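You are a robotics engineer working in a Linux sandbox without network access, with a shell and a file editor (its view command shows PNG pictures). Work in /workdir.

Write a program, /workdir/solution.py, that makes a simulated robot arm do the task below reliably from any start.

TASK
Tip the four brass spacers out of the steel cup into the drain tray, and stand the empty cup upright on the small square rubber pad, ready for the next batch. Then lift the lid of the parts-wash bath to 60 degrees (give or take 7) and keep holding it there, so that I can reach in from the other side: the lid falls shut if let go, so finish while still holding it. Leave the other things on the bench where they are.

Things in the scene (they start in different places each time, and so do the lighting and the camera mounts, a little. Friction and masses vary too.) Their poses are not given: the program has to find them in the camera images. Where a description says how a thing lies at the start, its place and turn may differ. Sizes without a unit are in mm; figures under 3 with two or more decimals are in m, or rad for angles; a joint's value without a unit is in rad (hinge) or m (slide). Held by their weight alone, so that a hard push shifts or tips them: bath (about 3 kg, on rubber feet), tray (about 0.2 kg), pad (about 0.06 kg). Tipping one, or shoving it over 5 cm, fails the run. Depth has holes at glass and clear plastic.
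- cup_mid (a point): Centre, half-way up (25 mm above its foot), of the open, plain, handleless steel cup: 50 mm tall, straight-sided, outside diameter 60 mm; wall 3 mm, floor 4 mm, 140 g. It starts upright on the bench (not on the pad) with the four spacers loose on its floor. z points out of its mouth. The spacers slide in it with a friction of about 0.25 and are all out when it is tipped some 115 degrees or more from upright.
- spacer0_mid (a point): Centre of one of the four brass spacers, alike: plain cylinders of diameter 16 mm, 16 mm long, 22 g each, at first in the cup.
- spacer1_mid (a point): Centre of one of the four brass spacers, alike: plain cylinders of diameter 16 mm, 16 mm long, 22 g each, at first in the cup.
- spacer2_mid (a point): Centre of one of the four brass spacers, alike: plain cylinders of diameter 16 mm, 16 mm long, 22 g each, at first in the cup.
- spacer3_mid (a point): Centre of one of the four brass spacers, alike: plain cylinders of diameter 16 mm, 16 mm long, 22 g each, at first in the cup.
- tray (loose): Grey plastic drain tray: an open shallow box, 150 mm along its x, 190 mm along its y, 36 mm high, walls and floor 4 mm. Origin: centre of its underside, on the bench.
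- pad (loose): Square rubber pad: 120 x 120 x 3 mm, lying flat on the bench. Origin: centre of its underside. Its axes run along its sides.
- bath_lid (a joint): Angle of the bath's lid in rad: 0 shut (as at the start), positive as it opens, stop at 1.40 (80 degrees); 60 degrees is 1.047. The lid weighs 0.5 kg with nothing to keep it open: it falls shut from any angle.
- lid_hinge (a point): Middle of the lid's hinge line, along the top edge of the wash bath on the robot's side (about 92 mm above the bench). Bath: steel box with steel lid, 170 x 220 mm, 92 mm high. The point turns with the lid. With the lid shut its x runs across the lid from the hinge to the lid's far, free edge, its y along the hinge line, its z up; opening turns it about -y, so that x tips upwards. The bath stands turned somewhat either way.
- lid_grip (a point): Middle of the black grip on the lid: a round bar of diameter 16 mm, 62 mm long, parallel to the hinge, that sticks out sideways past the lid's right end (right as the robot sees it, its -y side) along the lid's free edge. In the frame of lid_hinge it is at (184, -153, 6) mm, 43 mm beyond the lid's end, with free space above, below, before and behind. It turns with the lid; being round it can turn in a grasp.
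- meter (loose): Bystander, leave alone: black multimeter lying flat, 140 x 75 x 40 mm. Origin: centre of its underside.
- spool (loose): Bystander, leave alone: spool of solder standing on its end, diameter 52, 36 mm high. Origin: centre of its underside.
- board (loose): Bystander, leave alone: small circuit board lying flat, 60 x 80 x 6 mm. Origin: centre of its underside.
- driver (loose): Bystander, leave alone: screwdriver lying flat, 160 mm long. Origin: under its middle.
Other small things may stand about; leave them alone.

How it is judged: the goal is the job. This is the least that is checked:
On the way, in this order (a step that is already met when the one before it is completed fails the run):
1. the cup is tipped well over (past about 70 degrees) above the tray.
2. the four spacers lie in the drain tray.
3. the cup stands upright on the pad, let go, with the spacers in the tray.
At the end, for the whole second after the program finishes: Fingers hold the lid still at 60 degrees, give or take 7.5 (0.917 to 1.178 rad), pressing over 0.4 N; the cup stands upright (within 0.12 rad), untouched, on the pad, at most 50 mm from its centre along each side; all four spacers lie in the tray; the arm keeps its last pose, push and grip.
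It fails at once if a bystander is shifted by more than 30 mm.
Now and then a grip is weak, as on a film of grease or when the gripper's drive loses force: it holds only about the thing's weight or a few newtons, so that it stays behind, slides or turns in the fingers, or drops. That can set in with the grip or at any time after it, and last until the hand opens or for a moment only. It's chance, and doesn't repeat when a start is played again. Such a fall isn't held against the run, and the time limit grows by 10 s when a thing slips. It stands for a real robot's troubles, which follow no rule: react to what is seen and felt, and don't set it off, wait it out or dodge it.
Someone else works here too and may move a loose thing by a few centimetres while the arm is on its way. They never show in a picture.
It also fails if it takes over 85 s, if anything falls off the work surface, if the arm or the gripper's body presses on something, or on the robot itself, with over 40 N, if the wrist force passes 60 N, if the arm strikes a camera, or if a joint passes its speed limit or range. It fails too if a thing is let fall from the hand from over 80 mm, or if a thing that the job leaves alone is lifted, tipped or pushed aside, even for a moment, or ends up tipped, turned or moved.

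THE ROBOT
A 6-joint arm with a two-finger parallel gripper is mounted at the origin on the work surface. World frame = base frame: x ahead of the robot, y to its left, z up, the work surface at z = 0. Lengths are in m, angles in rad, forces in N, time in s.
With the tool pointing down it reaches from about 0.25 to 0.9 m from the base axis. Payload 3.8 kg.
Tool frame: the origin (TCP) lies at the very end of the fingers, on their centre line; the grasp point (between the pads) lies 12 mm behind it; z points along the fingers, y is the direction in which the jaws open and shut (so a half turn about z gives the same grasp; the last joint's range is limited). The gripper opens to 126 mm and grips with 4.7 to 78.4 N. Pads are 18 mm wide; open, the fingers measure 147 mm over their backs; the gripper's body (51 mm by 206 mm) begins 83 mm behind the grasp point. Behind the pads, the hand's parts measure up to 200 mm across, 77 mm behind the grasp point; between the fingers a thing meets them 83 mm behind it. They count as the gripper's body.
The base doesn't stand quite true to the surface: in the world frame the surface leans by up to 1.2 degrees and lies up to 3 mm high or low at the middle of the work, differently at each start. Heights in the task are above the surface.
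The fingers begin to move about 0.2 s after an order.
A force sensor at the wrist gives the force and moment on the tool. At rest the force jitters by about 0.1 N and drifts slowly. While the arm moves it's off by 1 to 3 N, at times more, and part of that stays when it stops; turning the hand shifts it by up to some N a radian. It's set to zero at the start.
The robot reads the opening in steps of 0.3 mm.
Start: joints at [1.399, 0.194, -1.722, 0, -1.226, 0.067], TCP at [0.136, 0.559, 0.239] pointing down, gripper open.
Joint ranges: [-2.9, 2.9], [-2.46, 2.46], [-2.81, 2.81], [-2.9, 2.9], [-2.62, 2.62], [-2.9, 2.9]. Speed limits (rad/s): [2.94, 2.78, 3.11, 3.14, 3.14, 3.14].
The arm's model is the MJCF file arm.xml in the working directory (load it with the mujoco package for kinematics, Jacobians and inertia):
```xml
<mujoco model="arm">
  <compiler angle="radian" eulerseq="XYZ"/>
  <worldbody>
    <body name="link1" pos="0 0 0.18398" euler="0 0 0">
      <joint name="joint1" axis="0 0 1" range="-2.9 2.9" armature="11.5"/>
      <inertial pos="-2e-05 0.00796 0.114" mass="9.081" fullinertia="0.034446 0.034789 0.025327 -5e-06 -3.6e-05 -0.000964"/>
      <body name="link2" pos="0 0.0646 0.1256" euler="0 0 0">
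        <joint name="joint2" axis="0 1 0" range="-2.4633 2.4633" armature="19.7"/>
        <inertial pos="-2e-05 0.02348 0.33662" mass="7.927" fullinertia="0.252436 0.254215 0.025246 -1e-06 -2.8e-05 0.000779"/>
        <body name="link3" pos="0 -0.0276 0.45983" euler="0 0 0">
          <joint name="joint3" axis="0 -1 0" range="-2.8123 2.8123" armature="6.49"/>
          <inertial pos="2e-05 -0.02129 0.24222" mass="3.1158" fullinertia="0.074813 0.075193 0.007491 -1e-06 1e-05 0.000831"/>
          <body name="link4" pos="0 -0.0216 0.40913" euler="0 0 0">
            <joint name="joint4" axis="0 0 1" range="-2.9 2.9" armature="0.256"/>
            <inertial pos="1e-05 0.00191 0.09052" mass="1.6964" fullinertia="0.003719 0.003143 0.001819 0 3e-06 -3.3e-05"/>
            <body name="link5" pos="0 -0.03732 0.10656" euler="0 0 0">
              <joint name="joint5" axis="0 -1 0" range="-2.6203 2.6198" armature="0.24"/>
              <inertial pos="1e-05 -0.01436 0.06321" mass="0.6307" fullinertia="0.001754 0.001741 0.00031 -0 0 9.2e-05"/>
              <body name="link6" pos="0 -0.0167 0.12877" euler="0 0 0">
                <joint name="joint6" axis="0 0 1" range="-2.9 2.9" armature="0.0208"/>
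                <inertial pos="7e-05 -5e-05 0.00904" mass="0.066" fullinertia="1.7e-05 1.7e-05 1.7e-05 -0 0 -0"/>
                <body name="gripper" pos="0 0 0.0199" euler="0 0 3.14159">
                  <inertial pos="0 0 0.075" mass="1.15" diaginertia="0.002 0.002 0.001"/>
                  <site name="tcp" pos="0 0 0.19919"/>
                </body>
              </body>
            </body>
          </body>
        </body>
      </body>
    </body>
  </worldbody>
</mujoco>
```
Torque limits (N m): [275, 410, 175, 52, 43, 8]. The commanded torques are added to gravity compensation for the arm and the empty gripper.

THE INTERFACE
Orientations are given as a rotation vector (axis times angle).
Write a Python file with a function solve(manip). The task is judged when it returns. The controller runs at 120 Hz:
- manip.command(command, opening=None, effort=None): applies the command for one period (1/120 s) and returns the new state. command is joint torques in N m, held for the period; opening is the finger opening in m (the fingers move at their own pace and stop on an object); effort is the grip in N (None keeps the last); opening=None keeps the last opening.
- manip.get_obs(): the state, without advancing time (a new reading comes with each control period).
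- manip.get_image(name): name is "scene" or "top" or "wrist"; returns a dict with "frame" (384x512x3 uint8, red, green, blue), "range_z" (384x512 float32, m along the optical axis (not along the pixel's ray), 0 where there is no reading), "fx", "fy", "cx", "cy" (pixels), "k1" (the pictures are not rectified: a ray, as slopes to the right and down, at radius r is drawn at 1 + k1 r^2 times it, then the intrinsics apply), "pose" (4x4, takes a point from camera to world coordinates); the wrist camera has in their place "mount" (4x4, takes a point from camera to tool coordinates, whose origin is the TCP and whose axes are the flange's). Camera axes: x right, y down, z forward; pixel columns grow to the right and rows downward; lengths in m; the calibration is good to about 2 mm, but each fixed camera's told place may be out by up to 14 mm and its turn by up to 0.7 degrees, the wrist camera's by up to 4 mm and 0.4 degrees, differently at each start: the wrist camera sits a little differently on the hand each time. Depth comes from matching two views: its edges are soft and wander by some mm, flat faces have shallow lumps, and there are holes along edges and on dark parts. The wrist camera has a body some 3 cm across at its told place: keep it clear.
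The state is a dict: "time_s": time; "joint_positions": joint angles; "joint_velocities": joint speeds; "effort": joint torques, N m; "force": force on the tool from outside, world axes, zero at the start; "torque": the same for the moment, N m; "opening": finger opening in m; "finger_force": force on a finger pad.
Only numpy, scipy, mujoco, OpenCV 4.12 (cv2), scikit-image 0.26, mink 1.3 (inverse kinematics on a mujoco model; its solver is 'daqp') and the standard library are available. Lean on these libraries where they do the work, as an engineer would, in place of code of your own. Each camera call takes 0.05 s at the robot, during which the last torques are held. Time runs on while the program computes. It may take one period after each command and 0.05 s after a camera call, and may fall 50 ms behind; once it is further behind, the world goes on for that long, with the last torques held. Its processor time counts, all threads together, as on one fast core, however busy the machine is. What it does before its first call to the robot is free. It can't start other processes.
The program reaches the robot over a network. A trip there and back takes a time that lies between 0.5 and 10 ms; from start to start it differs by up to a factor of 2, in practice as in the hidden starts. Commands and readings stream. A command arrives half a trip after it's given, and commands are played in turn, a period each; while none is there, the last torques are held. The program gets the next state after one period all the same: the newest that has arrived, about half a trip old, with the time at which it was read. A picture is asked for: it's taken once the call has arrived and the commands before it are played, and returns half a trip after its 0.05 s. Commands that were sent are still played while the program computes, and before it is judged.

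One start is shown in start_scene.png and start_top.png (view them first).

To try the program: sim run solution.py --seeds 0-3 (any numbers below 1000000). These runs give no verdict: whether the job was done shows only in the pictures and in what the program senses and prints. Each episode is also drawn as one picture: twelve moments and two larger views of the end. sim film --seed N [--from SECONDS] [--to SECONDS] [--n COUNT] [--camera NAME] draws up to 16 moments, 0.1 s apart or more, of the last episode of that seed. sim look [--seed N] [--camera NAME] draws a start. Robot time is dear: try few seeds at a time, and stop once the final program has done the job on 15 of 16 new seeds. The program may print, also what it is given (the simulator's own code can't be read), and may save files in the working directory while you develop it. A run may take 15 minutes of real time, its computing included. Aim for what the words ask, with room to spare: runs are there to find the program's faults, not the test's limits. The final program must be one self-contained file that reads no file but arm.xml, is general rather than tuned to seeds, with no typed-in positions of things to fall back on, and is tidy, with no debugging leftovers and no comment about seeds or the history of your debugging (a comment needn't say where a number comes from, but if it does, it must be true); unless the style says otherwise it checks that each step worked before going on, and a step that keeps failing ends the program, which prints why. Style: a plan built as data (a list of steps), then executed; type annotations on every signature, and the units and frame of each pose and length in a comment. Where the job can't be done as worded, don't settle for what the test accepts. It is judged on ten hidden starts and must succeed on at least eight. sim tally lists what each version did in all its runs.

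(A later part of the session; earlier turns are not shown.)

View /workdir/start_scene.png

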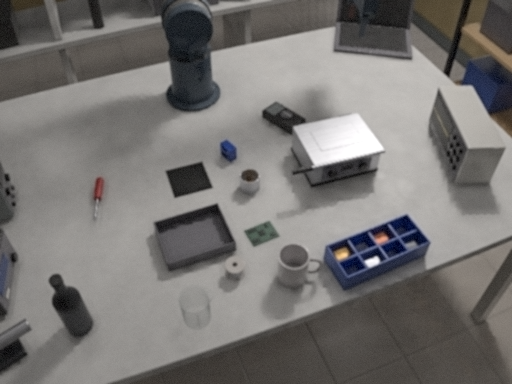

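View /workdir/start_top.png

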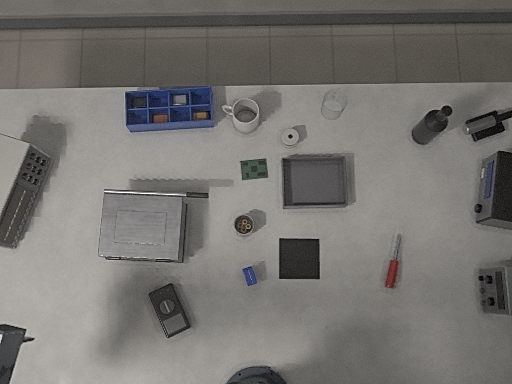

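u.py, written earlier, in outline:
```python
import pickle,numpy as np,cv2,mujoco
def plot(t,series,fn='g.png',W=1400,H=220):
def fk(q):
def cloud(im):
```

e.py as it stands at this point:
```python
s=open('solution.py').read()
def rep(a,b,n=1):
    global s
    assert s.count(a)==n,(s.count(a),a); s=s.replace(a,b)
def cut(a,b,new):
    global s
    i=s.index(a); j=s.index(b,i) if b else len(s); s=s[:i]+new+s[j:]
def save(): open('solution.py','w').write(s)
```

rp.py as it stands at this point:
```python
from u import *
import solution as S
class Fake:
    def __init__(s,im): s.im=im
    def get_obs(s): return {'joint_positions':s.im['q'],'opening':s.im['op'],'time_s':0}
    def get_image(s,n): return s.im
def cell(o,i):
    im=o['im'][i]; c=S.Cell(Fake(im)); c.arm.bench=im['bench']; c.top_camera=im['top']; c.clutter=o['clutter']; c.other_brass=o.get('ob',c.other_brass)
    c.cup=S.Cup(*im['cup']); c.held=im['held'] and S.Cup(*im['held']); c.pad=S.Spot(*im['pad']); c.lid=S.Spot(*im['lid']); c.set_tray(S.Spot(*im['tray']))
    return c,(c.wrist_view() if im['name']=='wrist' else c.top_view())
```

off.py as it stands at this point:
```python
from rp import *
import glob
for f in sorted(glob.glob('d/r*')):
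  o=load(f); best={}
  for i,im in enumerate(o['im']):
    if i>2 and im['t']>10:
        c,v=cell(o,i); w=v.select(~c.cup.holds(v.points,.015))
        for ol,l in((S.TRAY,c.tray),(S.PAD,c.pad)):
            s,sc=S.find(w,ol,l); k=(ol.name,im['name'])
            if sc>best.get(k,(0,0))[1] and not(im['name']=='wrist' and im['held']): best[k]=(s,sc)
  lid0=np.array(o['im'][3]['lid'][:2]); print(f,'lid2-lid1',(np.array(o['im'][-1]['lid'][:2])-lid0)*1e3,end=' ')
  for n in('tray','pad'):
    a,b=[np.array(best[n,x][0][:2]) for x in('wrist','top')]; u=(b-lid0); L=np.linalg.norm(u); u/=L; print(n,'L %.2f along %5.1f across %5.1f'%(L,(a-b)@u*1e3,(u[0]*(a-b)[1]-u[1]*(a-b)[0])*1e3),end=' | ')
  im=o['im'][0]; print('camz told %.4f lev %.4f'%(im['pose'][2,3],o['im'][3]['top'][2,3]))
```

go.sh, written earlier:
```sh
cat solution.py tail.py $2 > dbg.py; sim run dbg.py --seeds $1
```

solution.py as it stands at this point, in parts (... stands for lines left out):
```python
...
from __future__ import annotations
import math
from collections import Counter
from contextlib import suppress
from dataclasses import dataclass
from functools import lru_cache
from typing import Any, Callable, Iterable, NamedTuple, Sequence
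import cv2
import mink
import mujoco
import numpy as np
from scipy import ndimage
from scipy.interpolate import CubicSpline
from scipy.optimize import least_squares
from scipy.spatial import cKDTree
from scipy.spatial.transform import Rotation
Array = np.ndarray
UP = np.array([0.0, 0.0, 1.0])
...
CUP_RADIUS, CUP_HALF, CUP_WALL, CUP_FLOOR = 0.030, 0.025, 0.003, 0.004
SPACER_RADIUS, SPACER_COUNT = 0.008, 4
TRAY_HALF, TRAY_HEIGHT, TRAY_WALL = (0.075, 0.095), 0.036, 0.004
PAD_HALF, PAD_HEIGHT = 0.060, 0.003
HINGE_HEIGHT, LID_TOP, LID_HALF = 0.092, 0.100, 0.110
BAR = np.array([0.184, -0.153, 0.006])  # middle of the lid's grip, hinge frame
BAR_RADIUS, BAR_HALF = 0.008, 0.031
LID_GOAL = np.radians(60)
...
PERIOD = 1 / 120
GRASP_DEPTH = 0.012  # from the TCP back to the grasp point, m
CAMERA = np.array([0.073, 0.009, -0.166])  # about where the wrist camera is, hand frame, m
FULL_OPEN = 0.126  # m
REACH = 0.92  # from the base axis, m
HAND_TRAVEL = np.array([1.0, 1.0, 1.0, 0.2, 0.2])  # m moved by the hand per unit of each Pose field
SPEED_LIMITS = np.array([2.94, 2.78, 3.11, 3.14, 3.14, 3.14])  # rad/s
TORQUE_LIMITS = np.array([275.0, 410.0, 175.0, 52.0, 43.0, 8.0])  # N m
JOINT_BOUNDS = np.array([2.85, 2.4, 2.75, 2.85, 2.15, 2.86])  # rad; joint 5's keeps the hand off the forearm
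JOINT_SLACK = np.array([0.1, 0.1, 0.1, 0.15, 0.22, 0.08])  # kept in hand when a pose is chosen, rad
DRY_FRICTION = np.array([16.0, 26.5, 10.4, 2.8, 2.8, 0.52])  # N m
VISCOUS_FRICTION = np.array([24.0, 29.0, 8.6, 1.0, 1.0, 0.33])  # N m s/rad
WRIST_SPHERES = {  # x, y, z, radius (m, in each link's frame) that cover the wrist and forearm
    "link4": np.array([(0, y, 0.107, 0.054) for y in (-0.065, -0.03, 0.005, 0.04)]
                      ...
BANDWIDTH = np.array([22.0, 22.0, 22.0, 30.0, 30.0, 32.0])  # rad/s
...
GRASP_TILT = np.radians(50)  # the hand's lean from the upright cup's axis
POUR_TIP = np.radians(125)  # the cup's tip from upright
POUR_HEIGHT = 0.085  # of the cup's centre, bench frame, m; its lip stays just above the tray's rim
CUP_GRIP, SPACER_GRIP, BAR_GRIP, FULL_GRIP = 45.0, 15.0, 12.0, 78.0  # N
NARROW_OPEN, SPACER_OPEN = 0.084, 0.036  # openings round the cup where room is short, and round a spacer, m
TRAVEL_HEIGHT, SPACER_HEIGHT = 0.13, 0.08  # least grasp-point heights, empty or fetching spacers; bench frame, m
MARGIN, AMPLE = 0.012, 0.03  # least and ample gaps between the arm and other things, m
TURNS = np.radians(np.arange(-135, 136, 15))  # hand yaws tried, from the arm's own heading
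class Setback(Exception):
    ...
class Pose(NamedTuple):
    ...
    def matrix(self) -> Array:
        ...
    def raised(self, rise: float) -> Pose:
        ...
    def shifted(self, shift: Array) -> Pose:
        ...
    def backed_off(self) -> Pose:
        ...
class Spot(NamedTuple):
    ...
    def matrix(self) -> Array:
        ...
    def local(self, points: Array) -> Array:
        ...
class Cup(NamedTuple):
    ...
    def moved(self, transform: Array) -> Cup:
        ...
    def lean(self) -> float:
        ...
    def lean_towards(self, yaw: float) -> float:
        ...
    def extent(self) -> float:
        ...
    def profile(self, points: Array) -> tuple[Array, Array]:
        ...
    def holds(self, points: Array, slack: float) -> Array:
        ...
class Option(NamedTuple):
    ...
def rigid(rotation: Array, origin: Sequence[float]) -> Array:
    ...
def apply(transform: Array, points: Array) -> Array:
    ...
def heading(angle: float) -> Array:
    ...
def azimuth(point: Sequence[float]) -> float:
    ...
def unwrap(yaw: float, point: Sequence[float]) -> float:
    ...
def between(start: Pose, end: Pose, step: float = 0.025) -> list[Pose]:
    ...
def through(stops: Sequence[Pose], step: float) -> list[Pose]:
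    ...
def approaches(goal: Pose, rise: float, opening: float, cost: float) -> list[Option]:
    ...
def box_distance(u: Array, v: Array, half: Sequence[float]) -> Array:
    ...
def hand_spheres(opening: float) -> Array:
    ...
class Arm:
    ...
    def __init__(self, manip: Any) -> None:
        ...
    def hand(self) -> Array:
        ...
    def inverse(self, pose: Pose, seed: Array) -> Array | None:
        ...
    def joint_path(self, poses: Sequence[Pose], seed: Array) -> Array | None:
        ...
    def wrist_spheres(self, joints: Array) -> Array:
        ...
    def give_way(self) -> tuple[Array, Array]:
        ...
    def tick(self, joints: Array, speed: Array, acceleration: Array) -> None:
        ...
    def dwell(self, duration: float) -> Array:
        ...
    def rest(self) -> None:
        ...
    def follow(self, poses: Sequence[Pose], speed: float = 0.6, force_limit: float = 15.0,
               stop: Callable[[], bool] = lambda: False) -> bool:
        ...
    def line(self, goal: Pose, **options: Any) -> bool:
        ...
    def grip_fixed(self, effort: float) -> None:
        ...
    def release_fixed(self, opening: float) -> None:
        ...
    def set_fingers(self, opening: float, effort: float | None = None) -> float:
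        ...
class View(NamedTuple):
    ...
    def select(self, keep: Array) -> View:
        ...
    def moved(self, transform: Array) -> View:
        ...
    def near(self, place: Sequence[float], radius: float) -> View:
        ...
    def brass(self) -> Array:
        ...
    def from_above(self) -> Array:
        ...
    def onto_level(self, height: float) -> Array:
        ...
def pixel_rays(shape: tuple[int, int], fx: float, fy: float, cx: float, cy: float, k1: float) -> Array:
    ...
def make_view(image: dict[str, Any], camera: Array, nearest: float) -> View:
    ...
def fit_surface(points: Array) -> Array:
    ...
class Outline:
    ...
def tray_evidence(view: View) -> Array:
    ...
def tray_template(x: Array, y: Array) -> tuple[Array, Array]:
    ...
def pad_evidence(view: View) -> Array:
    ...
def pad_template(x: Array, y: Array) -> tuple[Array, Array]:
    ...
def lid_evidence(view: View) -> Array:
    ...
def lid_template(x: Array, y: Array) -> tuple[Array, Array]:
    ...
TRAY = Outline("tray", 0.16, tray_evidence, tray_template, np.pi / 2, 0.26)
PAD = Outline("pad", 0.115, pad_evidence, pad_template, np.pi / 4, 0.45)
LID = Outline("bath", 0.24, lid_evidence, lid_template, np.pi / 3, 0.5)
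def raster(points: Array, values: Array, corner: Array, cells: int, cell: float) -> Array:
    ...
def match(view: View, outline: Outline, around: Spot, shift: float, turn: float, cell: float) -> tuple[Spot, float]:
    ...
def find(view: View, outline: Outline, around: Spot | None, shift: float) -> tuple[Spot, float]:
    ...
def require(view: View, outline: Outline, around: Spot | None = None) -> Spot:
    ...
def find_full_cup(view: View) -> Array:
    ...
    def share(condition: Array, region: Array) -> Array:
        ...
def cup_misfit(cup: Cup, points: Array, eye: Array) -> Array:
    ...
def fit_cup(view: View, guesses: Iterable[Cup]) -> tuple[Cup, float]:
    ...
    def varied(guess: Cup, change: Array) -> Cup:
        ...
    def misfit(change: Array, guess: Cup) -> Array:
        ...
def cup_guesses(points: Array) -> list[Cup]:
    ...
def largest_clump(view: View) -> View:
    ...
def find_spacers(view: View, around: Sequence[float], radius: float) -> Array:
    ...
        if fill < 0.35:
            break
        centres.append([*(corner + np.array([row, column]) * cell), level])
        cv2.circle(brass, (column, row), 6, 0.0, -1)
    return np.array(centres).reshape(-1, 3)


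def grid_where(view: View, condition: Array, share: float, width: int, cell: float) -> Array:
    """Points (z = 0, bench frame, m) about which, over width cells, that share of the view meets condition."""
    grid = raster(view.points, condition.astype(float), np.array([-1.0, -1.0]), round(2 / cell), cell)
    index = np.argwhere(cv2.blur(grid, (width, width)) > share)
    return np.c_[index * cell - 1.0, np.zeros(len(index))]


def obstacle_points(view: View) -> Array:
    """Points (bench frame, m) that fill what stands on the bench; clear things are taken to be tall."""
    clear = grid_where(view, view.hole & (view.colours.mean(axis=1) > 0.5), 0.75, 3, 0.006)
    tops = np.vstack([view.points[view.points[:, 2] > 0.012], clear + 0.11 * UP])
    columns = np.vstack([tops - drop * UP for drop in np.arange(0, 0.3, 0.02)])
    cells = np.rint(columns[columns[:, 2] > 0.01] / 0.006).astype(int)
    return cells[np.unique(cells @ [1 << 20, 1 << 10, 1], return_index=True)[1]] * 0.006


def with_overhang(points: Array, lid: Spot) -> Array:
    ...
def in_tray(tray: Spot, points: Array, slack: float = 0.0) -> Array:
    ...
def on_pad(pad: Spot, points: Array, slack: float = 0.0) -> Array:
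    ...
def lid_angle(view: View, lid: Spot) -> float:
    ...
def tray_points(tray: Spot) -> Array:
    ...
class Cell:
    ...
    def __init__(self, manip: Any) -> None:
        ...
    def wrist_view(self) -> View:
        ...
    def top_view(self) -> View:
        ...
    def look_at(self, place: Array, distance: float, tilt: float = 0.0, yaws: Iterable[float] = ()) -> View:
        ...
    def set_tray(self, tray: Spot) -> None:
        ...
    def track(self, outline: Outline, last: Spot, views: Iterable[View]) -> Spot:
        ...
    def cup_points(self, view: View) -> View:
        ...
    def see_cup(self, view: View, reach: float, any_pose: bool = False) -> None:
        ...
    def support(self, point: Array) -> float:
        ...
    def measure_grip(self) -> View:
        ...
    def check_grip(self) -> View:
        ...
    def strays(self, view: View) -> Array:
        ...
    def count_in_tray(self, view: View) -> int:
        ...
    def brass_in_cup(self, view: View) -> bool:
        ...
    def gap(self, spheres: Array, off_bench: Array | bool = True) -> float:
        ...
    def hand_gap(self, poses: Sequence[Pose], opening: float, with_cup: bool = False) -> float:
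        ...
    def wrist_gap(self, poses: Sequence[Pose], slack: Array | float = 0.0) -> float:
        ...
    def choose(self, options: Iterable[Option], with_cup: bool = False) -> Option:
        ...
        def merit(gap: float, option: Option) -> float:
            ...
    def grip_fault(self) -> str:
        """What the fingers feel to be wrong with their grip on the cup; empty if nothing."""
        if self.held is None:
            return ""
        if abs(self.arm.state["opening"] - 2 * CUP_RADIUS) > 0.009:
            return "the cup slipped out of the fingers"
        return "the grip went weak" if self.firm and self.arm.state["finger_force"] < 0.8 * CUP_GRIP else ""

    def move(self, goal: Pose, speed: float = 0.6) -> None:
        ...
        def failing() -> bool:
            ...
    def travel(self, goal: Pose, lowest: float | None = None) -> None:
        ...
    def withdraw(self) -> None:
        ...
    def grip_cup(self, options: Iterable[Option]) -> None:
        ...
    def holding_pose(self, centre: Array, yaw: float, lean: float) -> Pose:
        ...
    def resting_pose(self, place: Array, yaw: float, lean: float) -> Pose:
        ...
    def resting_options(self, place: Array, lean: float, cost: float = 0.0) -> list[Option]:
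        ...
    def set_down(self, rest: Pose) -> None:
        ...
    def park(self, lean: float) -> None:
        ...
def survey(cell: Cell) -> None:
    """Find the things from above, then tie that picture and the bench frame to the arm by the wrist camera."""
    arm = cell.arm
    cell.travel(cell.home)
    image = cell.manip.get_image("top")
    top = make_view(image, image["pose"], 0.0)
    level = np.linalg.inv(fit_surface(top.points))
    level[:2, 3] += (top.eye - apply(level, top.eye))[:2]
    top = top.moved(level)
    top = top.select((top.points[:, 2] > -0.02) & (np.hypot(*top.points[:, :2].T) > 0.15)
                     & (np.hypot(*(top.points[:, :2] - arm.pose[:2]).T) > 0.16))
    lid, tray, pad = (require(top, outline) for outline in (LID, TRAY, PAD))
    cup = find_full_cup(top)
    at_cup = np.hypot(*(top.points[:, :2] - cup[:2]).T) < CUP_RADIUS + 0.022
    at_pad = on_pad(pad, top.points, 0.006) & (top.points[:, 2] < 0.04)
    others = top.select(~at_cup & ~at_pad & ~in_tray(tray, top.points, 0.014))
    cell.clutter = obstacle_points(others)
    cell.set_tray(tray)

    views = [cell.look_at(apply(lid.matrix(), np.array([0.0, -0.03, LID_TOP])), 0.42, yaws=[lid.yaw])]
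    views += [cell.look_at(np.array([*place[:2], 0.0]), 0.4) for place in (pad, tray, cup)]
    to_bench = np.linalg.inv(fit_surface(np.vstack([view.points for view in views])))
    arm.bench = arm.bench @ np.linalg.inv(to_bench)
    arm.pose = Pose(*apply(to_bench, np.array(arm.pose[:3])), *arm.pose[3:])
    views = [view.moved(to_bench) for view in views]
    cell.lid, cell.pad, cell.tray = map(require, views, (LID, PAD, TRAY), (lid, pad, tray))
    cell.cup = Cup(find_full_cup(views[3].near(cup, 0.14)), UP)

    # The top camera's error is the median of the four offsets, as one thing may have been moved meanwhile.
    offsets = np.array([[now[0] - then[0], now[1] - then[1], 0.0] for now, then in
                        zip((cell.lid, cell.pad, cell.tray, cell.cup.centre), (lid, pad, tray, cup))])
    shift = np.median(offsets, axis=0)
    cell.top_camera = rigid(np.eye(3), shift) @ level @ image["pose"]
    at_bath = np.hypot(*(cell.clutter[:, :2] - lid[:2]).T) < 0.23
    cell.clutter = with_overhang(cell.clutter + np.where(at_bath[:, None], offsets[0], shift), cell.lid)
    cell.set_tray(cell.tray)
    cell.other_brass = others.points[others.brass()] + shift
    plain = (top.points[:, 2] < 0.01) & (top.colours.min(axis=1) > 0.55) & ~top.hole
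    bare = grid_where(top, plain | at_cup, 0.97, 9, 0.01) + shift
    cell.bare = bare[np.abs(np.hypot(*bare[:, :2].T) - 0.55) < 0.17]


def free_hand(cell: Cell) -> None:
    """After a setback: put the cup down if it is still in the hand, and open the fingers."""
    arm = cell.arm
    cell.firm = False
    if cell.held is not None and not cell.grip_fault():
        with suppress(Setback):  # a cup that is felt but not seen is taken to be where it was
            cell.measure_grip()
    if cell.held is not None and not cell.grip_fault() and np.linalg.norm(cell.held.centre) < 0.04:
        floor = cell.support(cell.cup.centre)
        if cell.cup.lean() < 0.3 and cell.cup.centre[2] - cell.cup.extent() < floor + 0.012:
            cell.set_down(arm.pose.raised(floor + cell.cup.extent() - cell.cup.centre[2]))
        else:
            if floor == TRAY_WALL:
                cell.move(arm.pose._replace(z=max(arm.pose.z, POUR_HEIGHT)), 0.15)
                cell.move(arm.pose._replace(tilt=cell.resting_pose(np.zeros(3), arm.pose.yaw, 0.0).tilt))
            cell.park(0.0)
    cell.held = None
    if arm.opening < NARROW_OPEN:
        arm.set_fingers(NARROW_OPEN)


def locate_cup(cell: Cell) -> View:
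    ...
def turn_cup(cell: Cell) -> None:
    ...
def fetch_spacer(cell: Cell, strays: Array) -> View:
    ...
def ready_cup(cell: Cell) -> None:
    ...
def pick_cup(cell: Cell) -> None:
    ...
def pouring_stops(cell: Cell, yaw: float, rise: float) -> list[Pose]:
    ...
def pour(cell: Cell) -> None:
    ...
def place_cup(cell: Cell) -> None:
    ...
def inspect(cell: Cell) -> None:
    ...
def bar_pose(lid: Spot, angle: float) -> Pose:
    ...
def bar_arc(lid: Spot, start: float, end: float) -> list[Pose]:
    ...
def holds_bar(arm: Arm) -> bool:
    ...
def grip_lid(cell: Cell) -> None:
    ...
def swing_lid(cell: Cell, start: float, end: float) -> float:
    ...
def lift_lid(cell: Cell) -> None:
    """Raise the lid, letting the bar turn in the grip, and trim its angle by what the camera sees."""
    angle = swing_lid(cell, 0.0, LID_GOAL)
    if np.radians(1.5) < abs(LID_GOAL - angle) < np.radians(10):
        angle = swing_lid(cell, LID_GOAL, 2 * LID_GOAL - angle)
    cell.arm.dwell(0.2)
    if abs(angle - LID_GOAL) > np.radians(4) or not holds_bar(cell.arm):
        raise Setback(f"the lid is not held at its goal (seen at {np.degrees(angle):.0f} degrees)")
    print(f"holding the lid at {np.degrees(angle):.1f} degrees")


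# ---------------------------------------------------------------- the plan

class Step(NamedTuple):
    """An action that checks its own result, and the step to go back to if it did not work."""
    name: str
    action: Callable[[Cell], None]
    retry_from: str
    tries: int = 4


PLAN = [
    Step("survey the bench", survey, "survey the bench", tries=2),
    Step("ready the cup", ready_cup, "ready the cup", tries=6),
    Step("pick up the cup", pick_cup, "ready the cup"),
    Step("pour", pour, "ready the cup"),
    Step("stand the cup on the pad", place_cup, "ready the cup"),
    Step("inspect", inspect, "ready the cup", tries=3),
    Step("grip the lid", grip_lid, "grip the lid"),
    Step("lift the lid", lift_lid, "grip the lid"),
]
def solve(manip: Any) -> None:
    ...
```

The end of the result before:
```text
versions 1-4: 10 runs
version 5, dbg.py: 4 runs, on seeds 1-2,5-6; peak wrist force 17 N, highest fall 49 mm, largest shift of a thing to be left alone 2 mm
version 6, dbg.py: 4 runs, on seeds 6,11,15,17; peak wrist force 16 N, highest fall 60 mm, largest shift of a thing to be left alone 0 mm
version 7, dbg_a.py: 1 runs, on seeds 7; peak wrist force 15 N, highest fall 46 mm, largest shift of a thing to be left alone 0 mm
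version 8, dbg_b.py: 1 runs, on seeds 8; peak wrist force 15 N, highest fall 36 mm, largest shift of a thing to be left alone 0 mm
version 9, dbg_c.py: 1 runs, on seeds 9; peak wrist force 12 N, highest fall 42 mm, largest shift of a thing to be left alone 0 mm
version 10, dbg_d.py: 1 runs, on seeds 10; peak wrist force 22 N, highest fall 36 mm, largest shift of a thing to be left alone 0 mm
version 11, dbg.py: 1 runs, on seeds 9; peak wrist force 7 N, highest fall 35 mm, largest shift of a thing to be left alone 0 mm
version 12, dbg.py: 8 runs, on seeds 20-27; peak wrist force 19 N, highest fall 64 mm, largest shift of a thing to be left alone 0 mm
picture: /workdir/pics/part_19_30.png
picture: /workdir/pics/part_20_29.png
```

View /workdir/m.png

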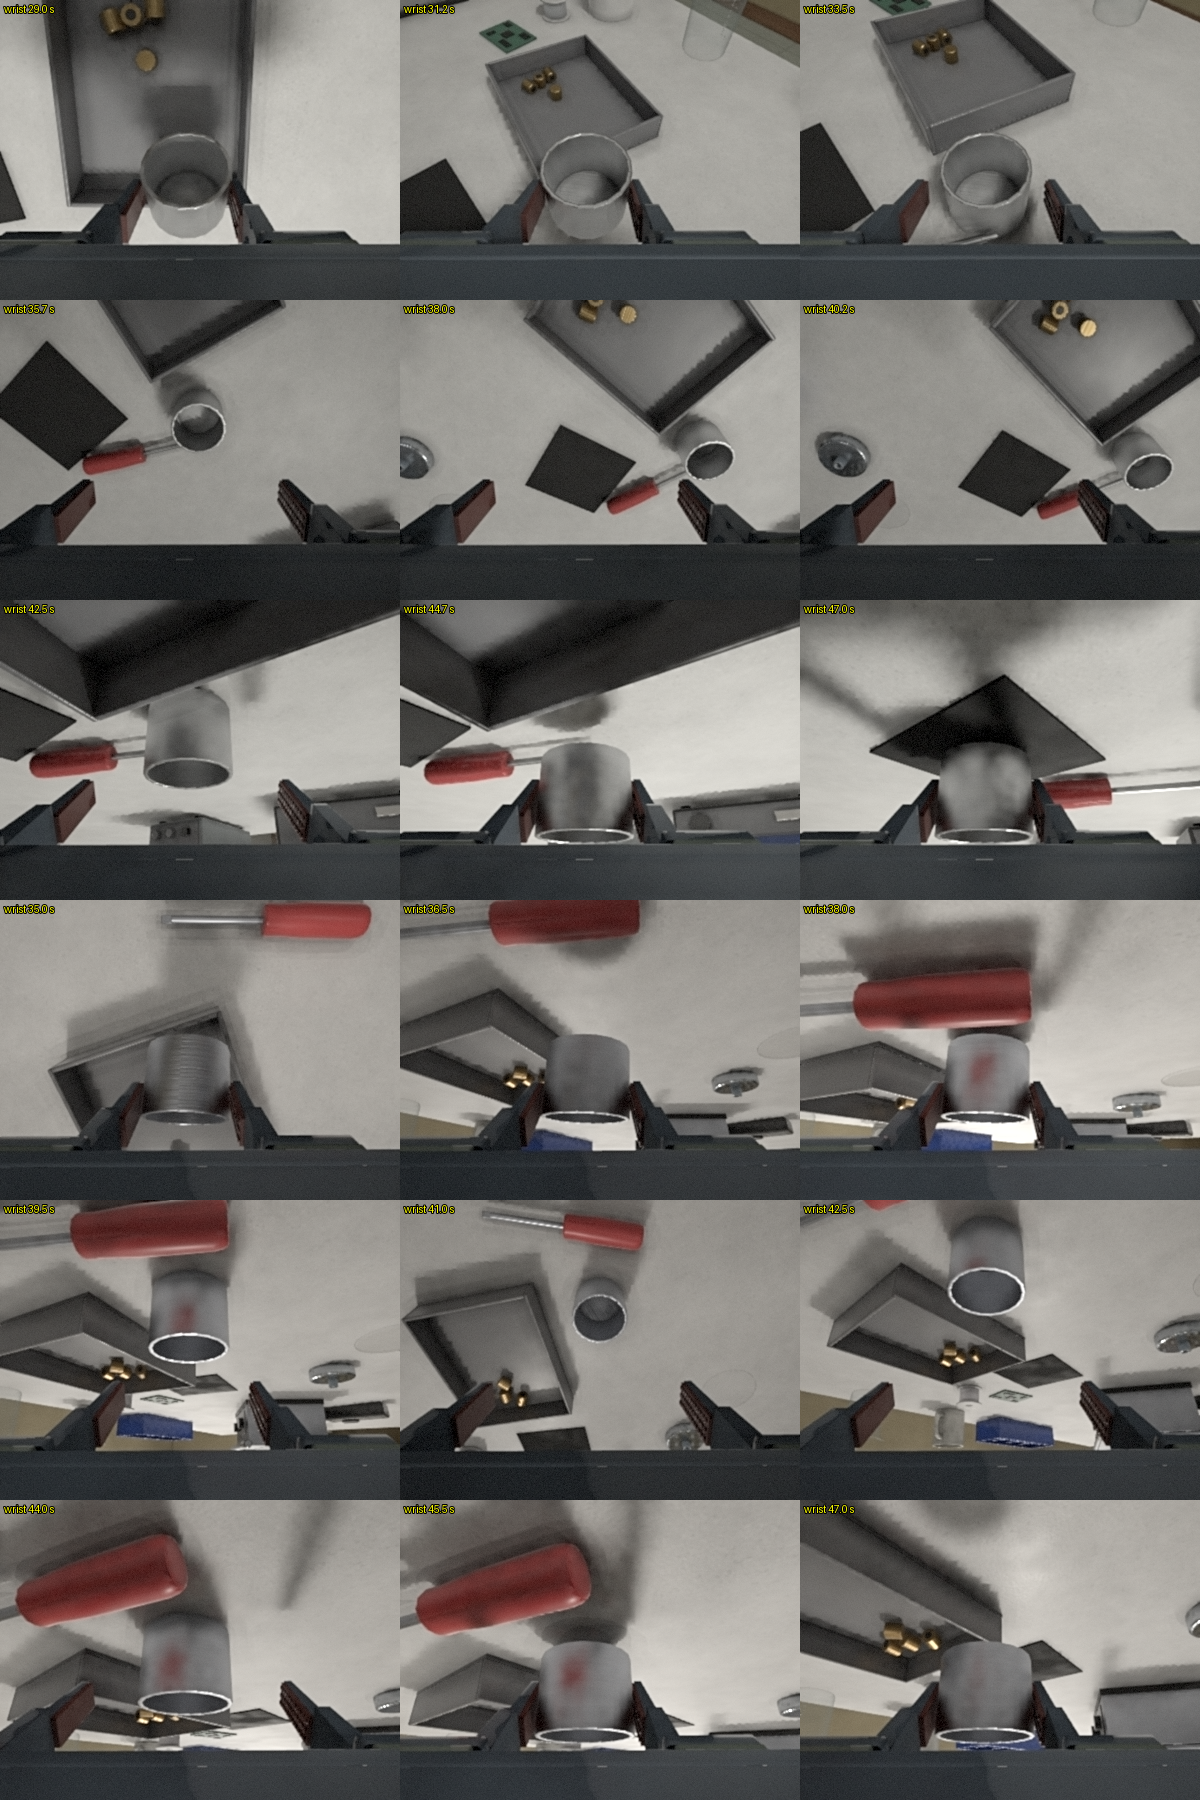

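```bash
cd /workdir; cat > h_w.py <<'E'
_gf=Cell.grip_fault
def _g(s):
    r=_gf(s); return '' if r=='the grip went weak' else r
Cell.grip_fault=_g
del PLAN[5:]
PLAN[3]=PLAN[3]._replace(tries=1)
E
sh go.sh 103,112,115 h_w.py > out.txt; grep "^seed.*ran\|hand \[\|strays\|saved\| s, " out.txt | cut -c1-130; python - <<'E'
from u import *
import re
for f in re.findall(r'saved (\S+)',open('out.txt').read()):
    L=load(f)['log']; k=np.where(L[:,29]>40)[0]; L=L[k[0]:k[-1]]; low=L[:,29]<40
    e=np.flatnonzero(np.diff(np.r_[0,low,0])).reshape(-1,2); print(f,[(round(L[a,0],2),int(b-a),round(L[a:b,29].min(),1)) for a,b in e])
E
```

```text
seed 103: ran (28.37 s, 1.84 s of it while the program computed)
     12.1  cup [0.3963, -0.2066, 0.0472] lean 0.4 share 1.00 hand [-1.4  1.4 -1.6] 49.6
     14.5  cup [0.5852, -0.4275, 0.0852] lean 0.1 share 1.00 hand [-1.6  1.4 -1.8] 49.7
     16.1  cup [0.5828, -0.4262, 0.0849] lean 64.7 share 1.00 hand [-1.6  1.3 -1.7] 49.3
     19.3  cup [0.5865, -0.4219, 0.0849] lean 125.3 share 1.00 hand [-1.7  1.5 -1.8] 49.6
     21.8  cup [0.5872, -0.4218, 0.0847] lean 0.6 share 1.00 hand [-1.4  1.3 -1.6] 49.6
     24.4  cup [0.486, -0.0223, 0.063] lean 0.0 share 1.00 hand [-1.4  1.5 -1.6] 49.5
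    saved d/r852.pk  27.1
seed 112: ran (27.02 s, 1.78 s of it while the program computed)
     11.4  cup [0.4881, -0.1513, 0.0457] lean 0.2 share 1.00 hand [-0.5  1.6 -0.2] 50.1
     13.8  cup [0.6509, -0.3061, 0.084] lean 1.0 share 1.00 hand [-0.4  1.6 -0.2] 49.8
     15.3  cup [0.6518, -0.3089, 0.0842] lean 65.3 share 1.00 hand [-0.6  1.6 -0.2] 50.0
     18.5  cup [0.6516, -0.303, 0.0841] lean 124.8 share 1.00 hand [-0.6  1.7 -0.2] 49.8
     20.5  cup [0.6517, -0.3033, 0.0843] lean 0.5 share 1.00 hand [-0.5  1.6 -0.3] 49.8
     23.0  cup [0.5791, 0.0084, 0.0635] lean 0.1 share 1.00 hand [-0.5  1.6 -0.3] 49.9
    saved d/r2652.pk  25.7
seed 115: ran (28.42 s, 1.95 s of it while the program computed)
     12.1  cup [0.5295, 0.0165, 0.0453] lean 0.4 share 1.00 hand [-0.3 -0.8  0.6] 50.4
     14.8  cup [0.5085, -0.4112, 0.0848] lean 0.5 share 1.00 hand [-0.3 -0.9  0.6] 50.2
     16.4  cup [0.508, -0.4077, 0.085] lean 64.7 share 1.00 hand [-0.8 -0.8  0.3] 49.8
     19.6  cup [0.5036, -0.4143, 0.0849] lean 125.0 share 1.00 hand [-0.6 -0.8  0.4] 49.9
     22.1  cup [0.5043, -0.4141, 0.0847] lean 0.2 share 1.00 hand [-0.6 -1.   0.3] 49.9
     24.4  cup [0.5038, -0.1844, 0.063] lean 0.2 share 1.00 hand [-0.8 -0.9  0.2] 49.9
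    saved d/r1794.pk  27.1
d/r852.pk []
d/r2652.pk []
d/r1794.pk []
```

```bash
cd /workdir; python - <<'E'
from e import *
rep("def obstacle_points",'''def unmarked(frame: Array) -> Array:
    """Per pixel, whether it is as bright as its surroundings; thin things show in this but not in depth."""
    grey = cv2.GaussianBlur(frame.mean(axis=2), (3, 3), 0)
    around = cv2.medianBlur(grey.astype(np.uint8), 11)
    return (np.abs(grey - around) < 0.06 * around).ravel()


def obstacle_points''')
rep('''    top = top.select((top.points[:, 2] > -0.02) & (np.hypot(*top.points[:, :2].T) > 0.15)
                     & (np.hypot(*(top.points[:, :2] - arm.pose[:2]).T) > 0.16))
''','''    on_bench = ((top.points[:, 2] > -0.02) & (np.hypot(*top.points[:, :2].T) > 0.15)
                & (np.hypot(*(top.points[:, :2] - arm.pose[:2]).T) > 0.16))
    top = top.select(on_bench)
''')
cut("    plain = (top.points","    cell.bare =",'''    plain = ((top.points[:, 2] < 0.01) & (top.colours.min(axis=1) > 0.55) & ~top.hole
             & unmarked(image["frame"])[on_bench])
    bare = grid_where(top, plain | at_cup, 0.997, 23, 0.005) + shift
''')
rep('Step("pick up the cup", pick_cup, "ready the cup")','Step("pick up the cup", pick_cup, "ready the cup", tries=6)')
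save()
E
cat > off.py <<'E'
from rp import *
import glob
T=[]
for f in sorted(glob.glob('d/*.pk')):
    o=load(f); im=o['im'][0]; top=S.make_view(im,im['pose'],0); top=top.moved(np.linalg.inv(S.fit_surface(top.points))); cup=S.find_full_cup(top.select(top.points[:,2]>-.02))
    at=np.hypot(*(top.points[:,:2]-cup[:2]).T)<.052; un=S.unmarked(im['frame'])
    plain=(top.points[:,2]<.01)&(top.colours.min(1)>.55)&~top.hole&un; k=top.points[:,2]>-.02
    b=S.grid_where(top.select(k),(plain|at)[k],.997,23,.005); b=b[abs(np.hypot(*b[:,:2].T)-.55)<.17]
    I=im['frame'][...,::-1].copy(); I[~un.reshape(384,512)]=(255,0,255); I[(S.cKDTree(b).query(top.points*[1,1,0],distance_upper_bound=.01)[0]<.004).reshape(384,512)]=(0,255,0); T.append(cv2.resize(I[70:384,60:480],None,fx=1.5,fy=1.5)); print(f,len(b))
cv2.imwrite('m.png',np.vstack([np.hstack(T[:3]),np.hstack(T[3:6])]))
T=[]
for f in sorted(glob.glob('pics/look_*')):
    I=cv2.imread(f); un=S.unmarked(I[...,::-1]); I[~un.reshape(384,512)]=(255,0,255); T.append(I[170:340,320:480])
cv2.imwrite('g.png',np.vstack([np.hstack(T[:8]),np.hstack(T[8:16])]))
o=load('d/r852.pk')
for i,im in enumerate(o['im']):
    if im['name']=='top' and 21<im['t']<22.1:
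        c,v=cell(o,i); sp=S.find_spacers(v,(0,0),.92); print(c.tray.local(sp), np.sum(v.brass()&S.in_tray(c.tray,v.points)&(v.points[:,2]<.03)), S.cKDTree(c.other_brass).query(sp)[0])
E
python off.py
```

View /workdir/m.png

View /workdir/g.png

```text
d/p0.pk 121
d/p1.pk 16
d/r1794.pk 19
d/r2652.pk 0
d/r6641.pk 238
d/r852.pk 123
[[ 0.0074  0.0317  0.012 ]
 [ 0.014  -0.0006  0.012 ]
 [ 0.0506  0.0118  0.012 ]
 [ 0.2759  0.5466  0.012 ]
 [ 0.2752  0.5286  0.012 ]
 [ 0.0646  0.0132  0.012 ]
 [ 0.2745  0.5606  0.012 ]] 173 [0.3633 0.39   0.3654 0.0086 0.0112 0.3599 0.0163]
[[ 0.0074  0.0317  0.012 ]
 [ 0.0526  0.0117  0.012 ]
 [ 0.2739  0.5446  0.012 ]
 [ 0.0102  0.0036  0.012 ]
 [ 0.2725  0.5587  0.012 ]
 [ 0.2713  0.5327  0.012 ]
 [ 0.0238 -0.005   0.012 ]
 [ 0.0646  0.0132  0.012 ]] 159 [0.3633 0.3649 0.0074 0.3877 0.0151 0.0127 0.3904 0.3599]
```

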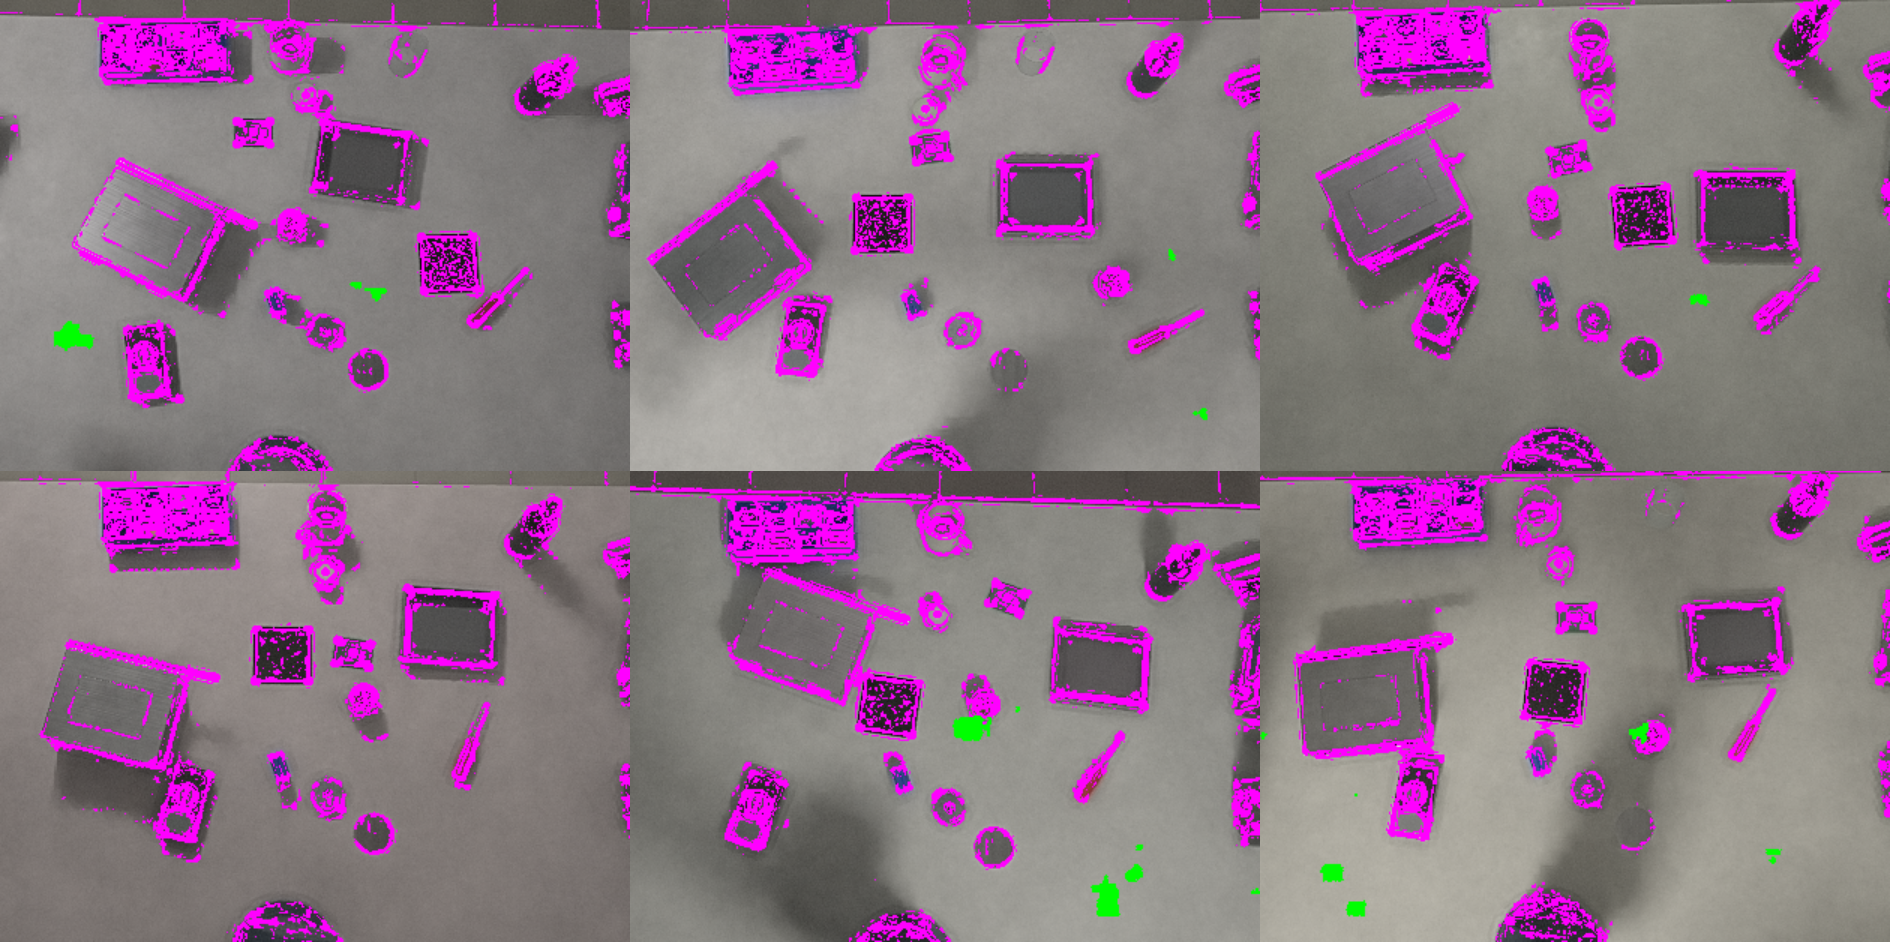

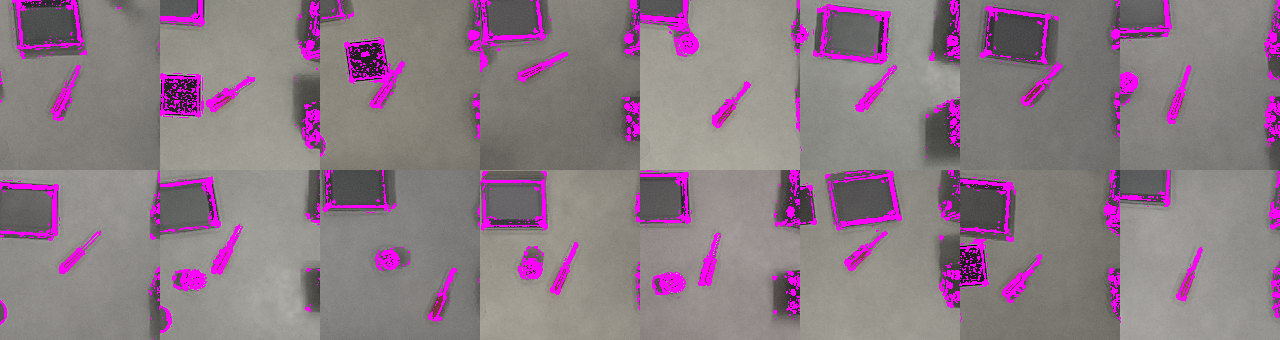

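```bash
cd /workdir; python - <<'E'
from e import *
cut("def unmarked","def obstacle_points",'''def marked(frame: Array) -> Array:
    """Per pixel, whether it stands out from its surroundings; thin things show in this but hardly in depth."""
    grey = cv2.GaussianBlur(frame.mean(axis=2), (3, 3), 0)
    around = cv2.medianBlur(grey.astype(np.uint8), 11)
    return (np.abs(grey - around) > 0.06 * around + 1).ravel()


def bare_places(taken: Array) -> Array:
    """Places (z = 0, bench frame, m) within easy reach with room for the cup beside the taken points."""
    x, y = np.mgrid[0.2:0.72:0.015, -0.55:0.55:0.015].reshape(2, -1)
    room = cKDTree(taken[:, :2]).query(np.c_[x, y])[0] > CUP_RADIUS + 0.025
    return np.c_[x, y, np.zeros_like(x)][room & (np.abs(np.hypot(x, y) - 0.54) < 0.18)]


''')
cut("def grid_where","def marked","")
rep('''    clear = grid_where(view, view.hole & (view.colours.mean(axis=1) > 0.5), 0.75, 3, 0.006)
    tops = np.vstack([view.points[view.points[:, 2] > 0.012], clear + 0.11 * UP])
''','''    see_through = (view.hole & (view.colours.mean(axis=1) > 0.5)).astype(float)
    grid = cv2.blur(raster(view.points, see_through, np.array([-1.0, -1.0]), 334, 0.006), (3, 3))
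    clear = np.argwhere(grid > 0.75) * 0.006 - 1.0
    tops = np.vstack([view.points[view.points[:, 2] > 0.012], np.c_[clear, np.full(len(clear), 0.11)]])
''')
rep('''    others = top.select(~at_cup & ~at_pad & ~in_tray(tray, top.points, 0.014))
    cell.clutter = obstacle_points(others)
''','''    other = ~at_cup & ~at_pad & ~in_tray(tray, top.points, 0.014)
    others, marks = top.select(other), top.points[other & marked(image["frame"])[on_bench]]
    thin = marks[(marks[:, 2] > 0.005) & (marks[:, 2] <= 0.012)]
    cell.clutter = np.vstack([obstacle_points(others), np.c_[thin[:, :2], np.full(len(thin), 0.012)]])
''')
cut("    plain = ((top.points","\n\ndef free_hand",'''    cell.bare = np.vstack([bare_places(np.vstack([cell.clutter, marks + shift])), cell.cup.centre * [1, 1, 0]])
''')
save()
E
cat > off.py <<'E'
from rp import *
import glob
T=[]
for f in sorted(glob.glob('d/*.pk')):
    o=load(f); im=o['im'][0]; top=S.make_view(im,im['pose'],0); top=top.moved(np.linalg.inv(S.fit_surface(top.points))); k=top.points[:,2]>-.02; t=top.select(k)
    cup=S.find_full_cup(t); tray,pad=S.require(t,S.TRAY),S.require(t,S.PAD); P=top.points
    other=k&~(np.hypot(*(P[:,:2]-cup[:2]).T)<.052)&~(S.on_pad(pad,P,.006)&(P[:,2]<.04))&~S.in_tray(tray,P,.014); mk=other&S.marked(im['frame'])
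    cl=S.obstacle_points(top.select(other)); b=S.bare_places(np.vstack([cl,P[mk]])); b=b[~S.in_tray(tray,b,.06)&~S.on_pad(pad,b,.04)]
    I=im['frame'][...,::-1].copy().reshape(-1,3); I[other&(P[:,2]>.012)]=(255,100,0); I[mk&(P[:,2]>.005)&(P[:,2]<=.012)]=(255,0,255); I[S.cKDTree(b).query(P*[1,1,0],distance_upper_bound=.01)[0]<.005]=(0,255,0); T.append(cv2.resize(I.reshape(384,512,3)[70:384,60:480],None,fx=1.5,fy=1.5)); print(f,len(b))
cv2.imwrite('m.png',np.vstack([np.hstack(T[:3]),np.hstack(T[3:6])]))
E
python off.py
```

View /workdir/m.png

```text
d/p0.pk 148
d/p1.pk 220
d/r1794.pk 207
d/r2652.pk 101
d/r6641.pk 269
d/r852.pk 275
```

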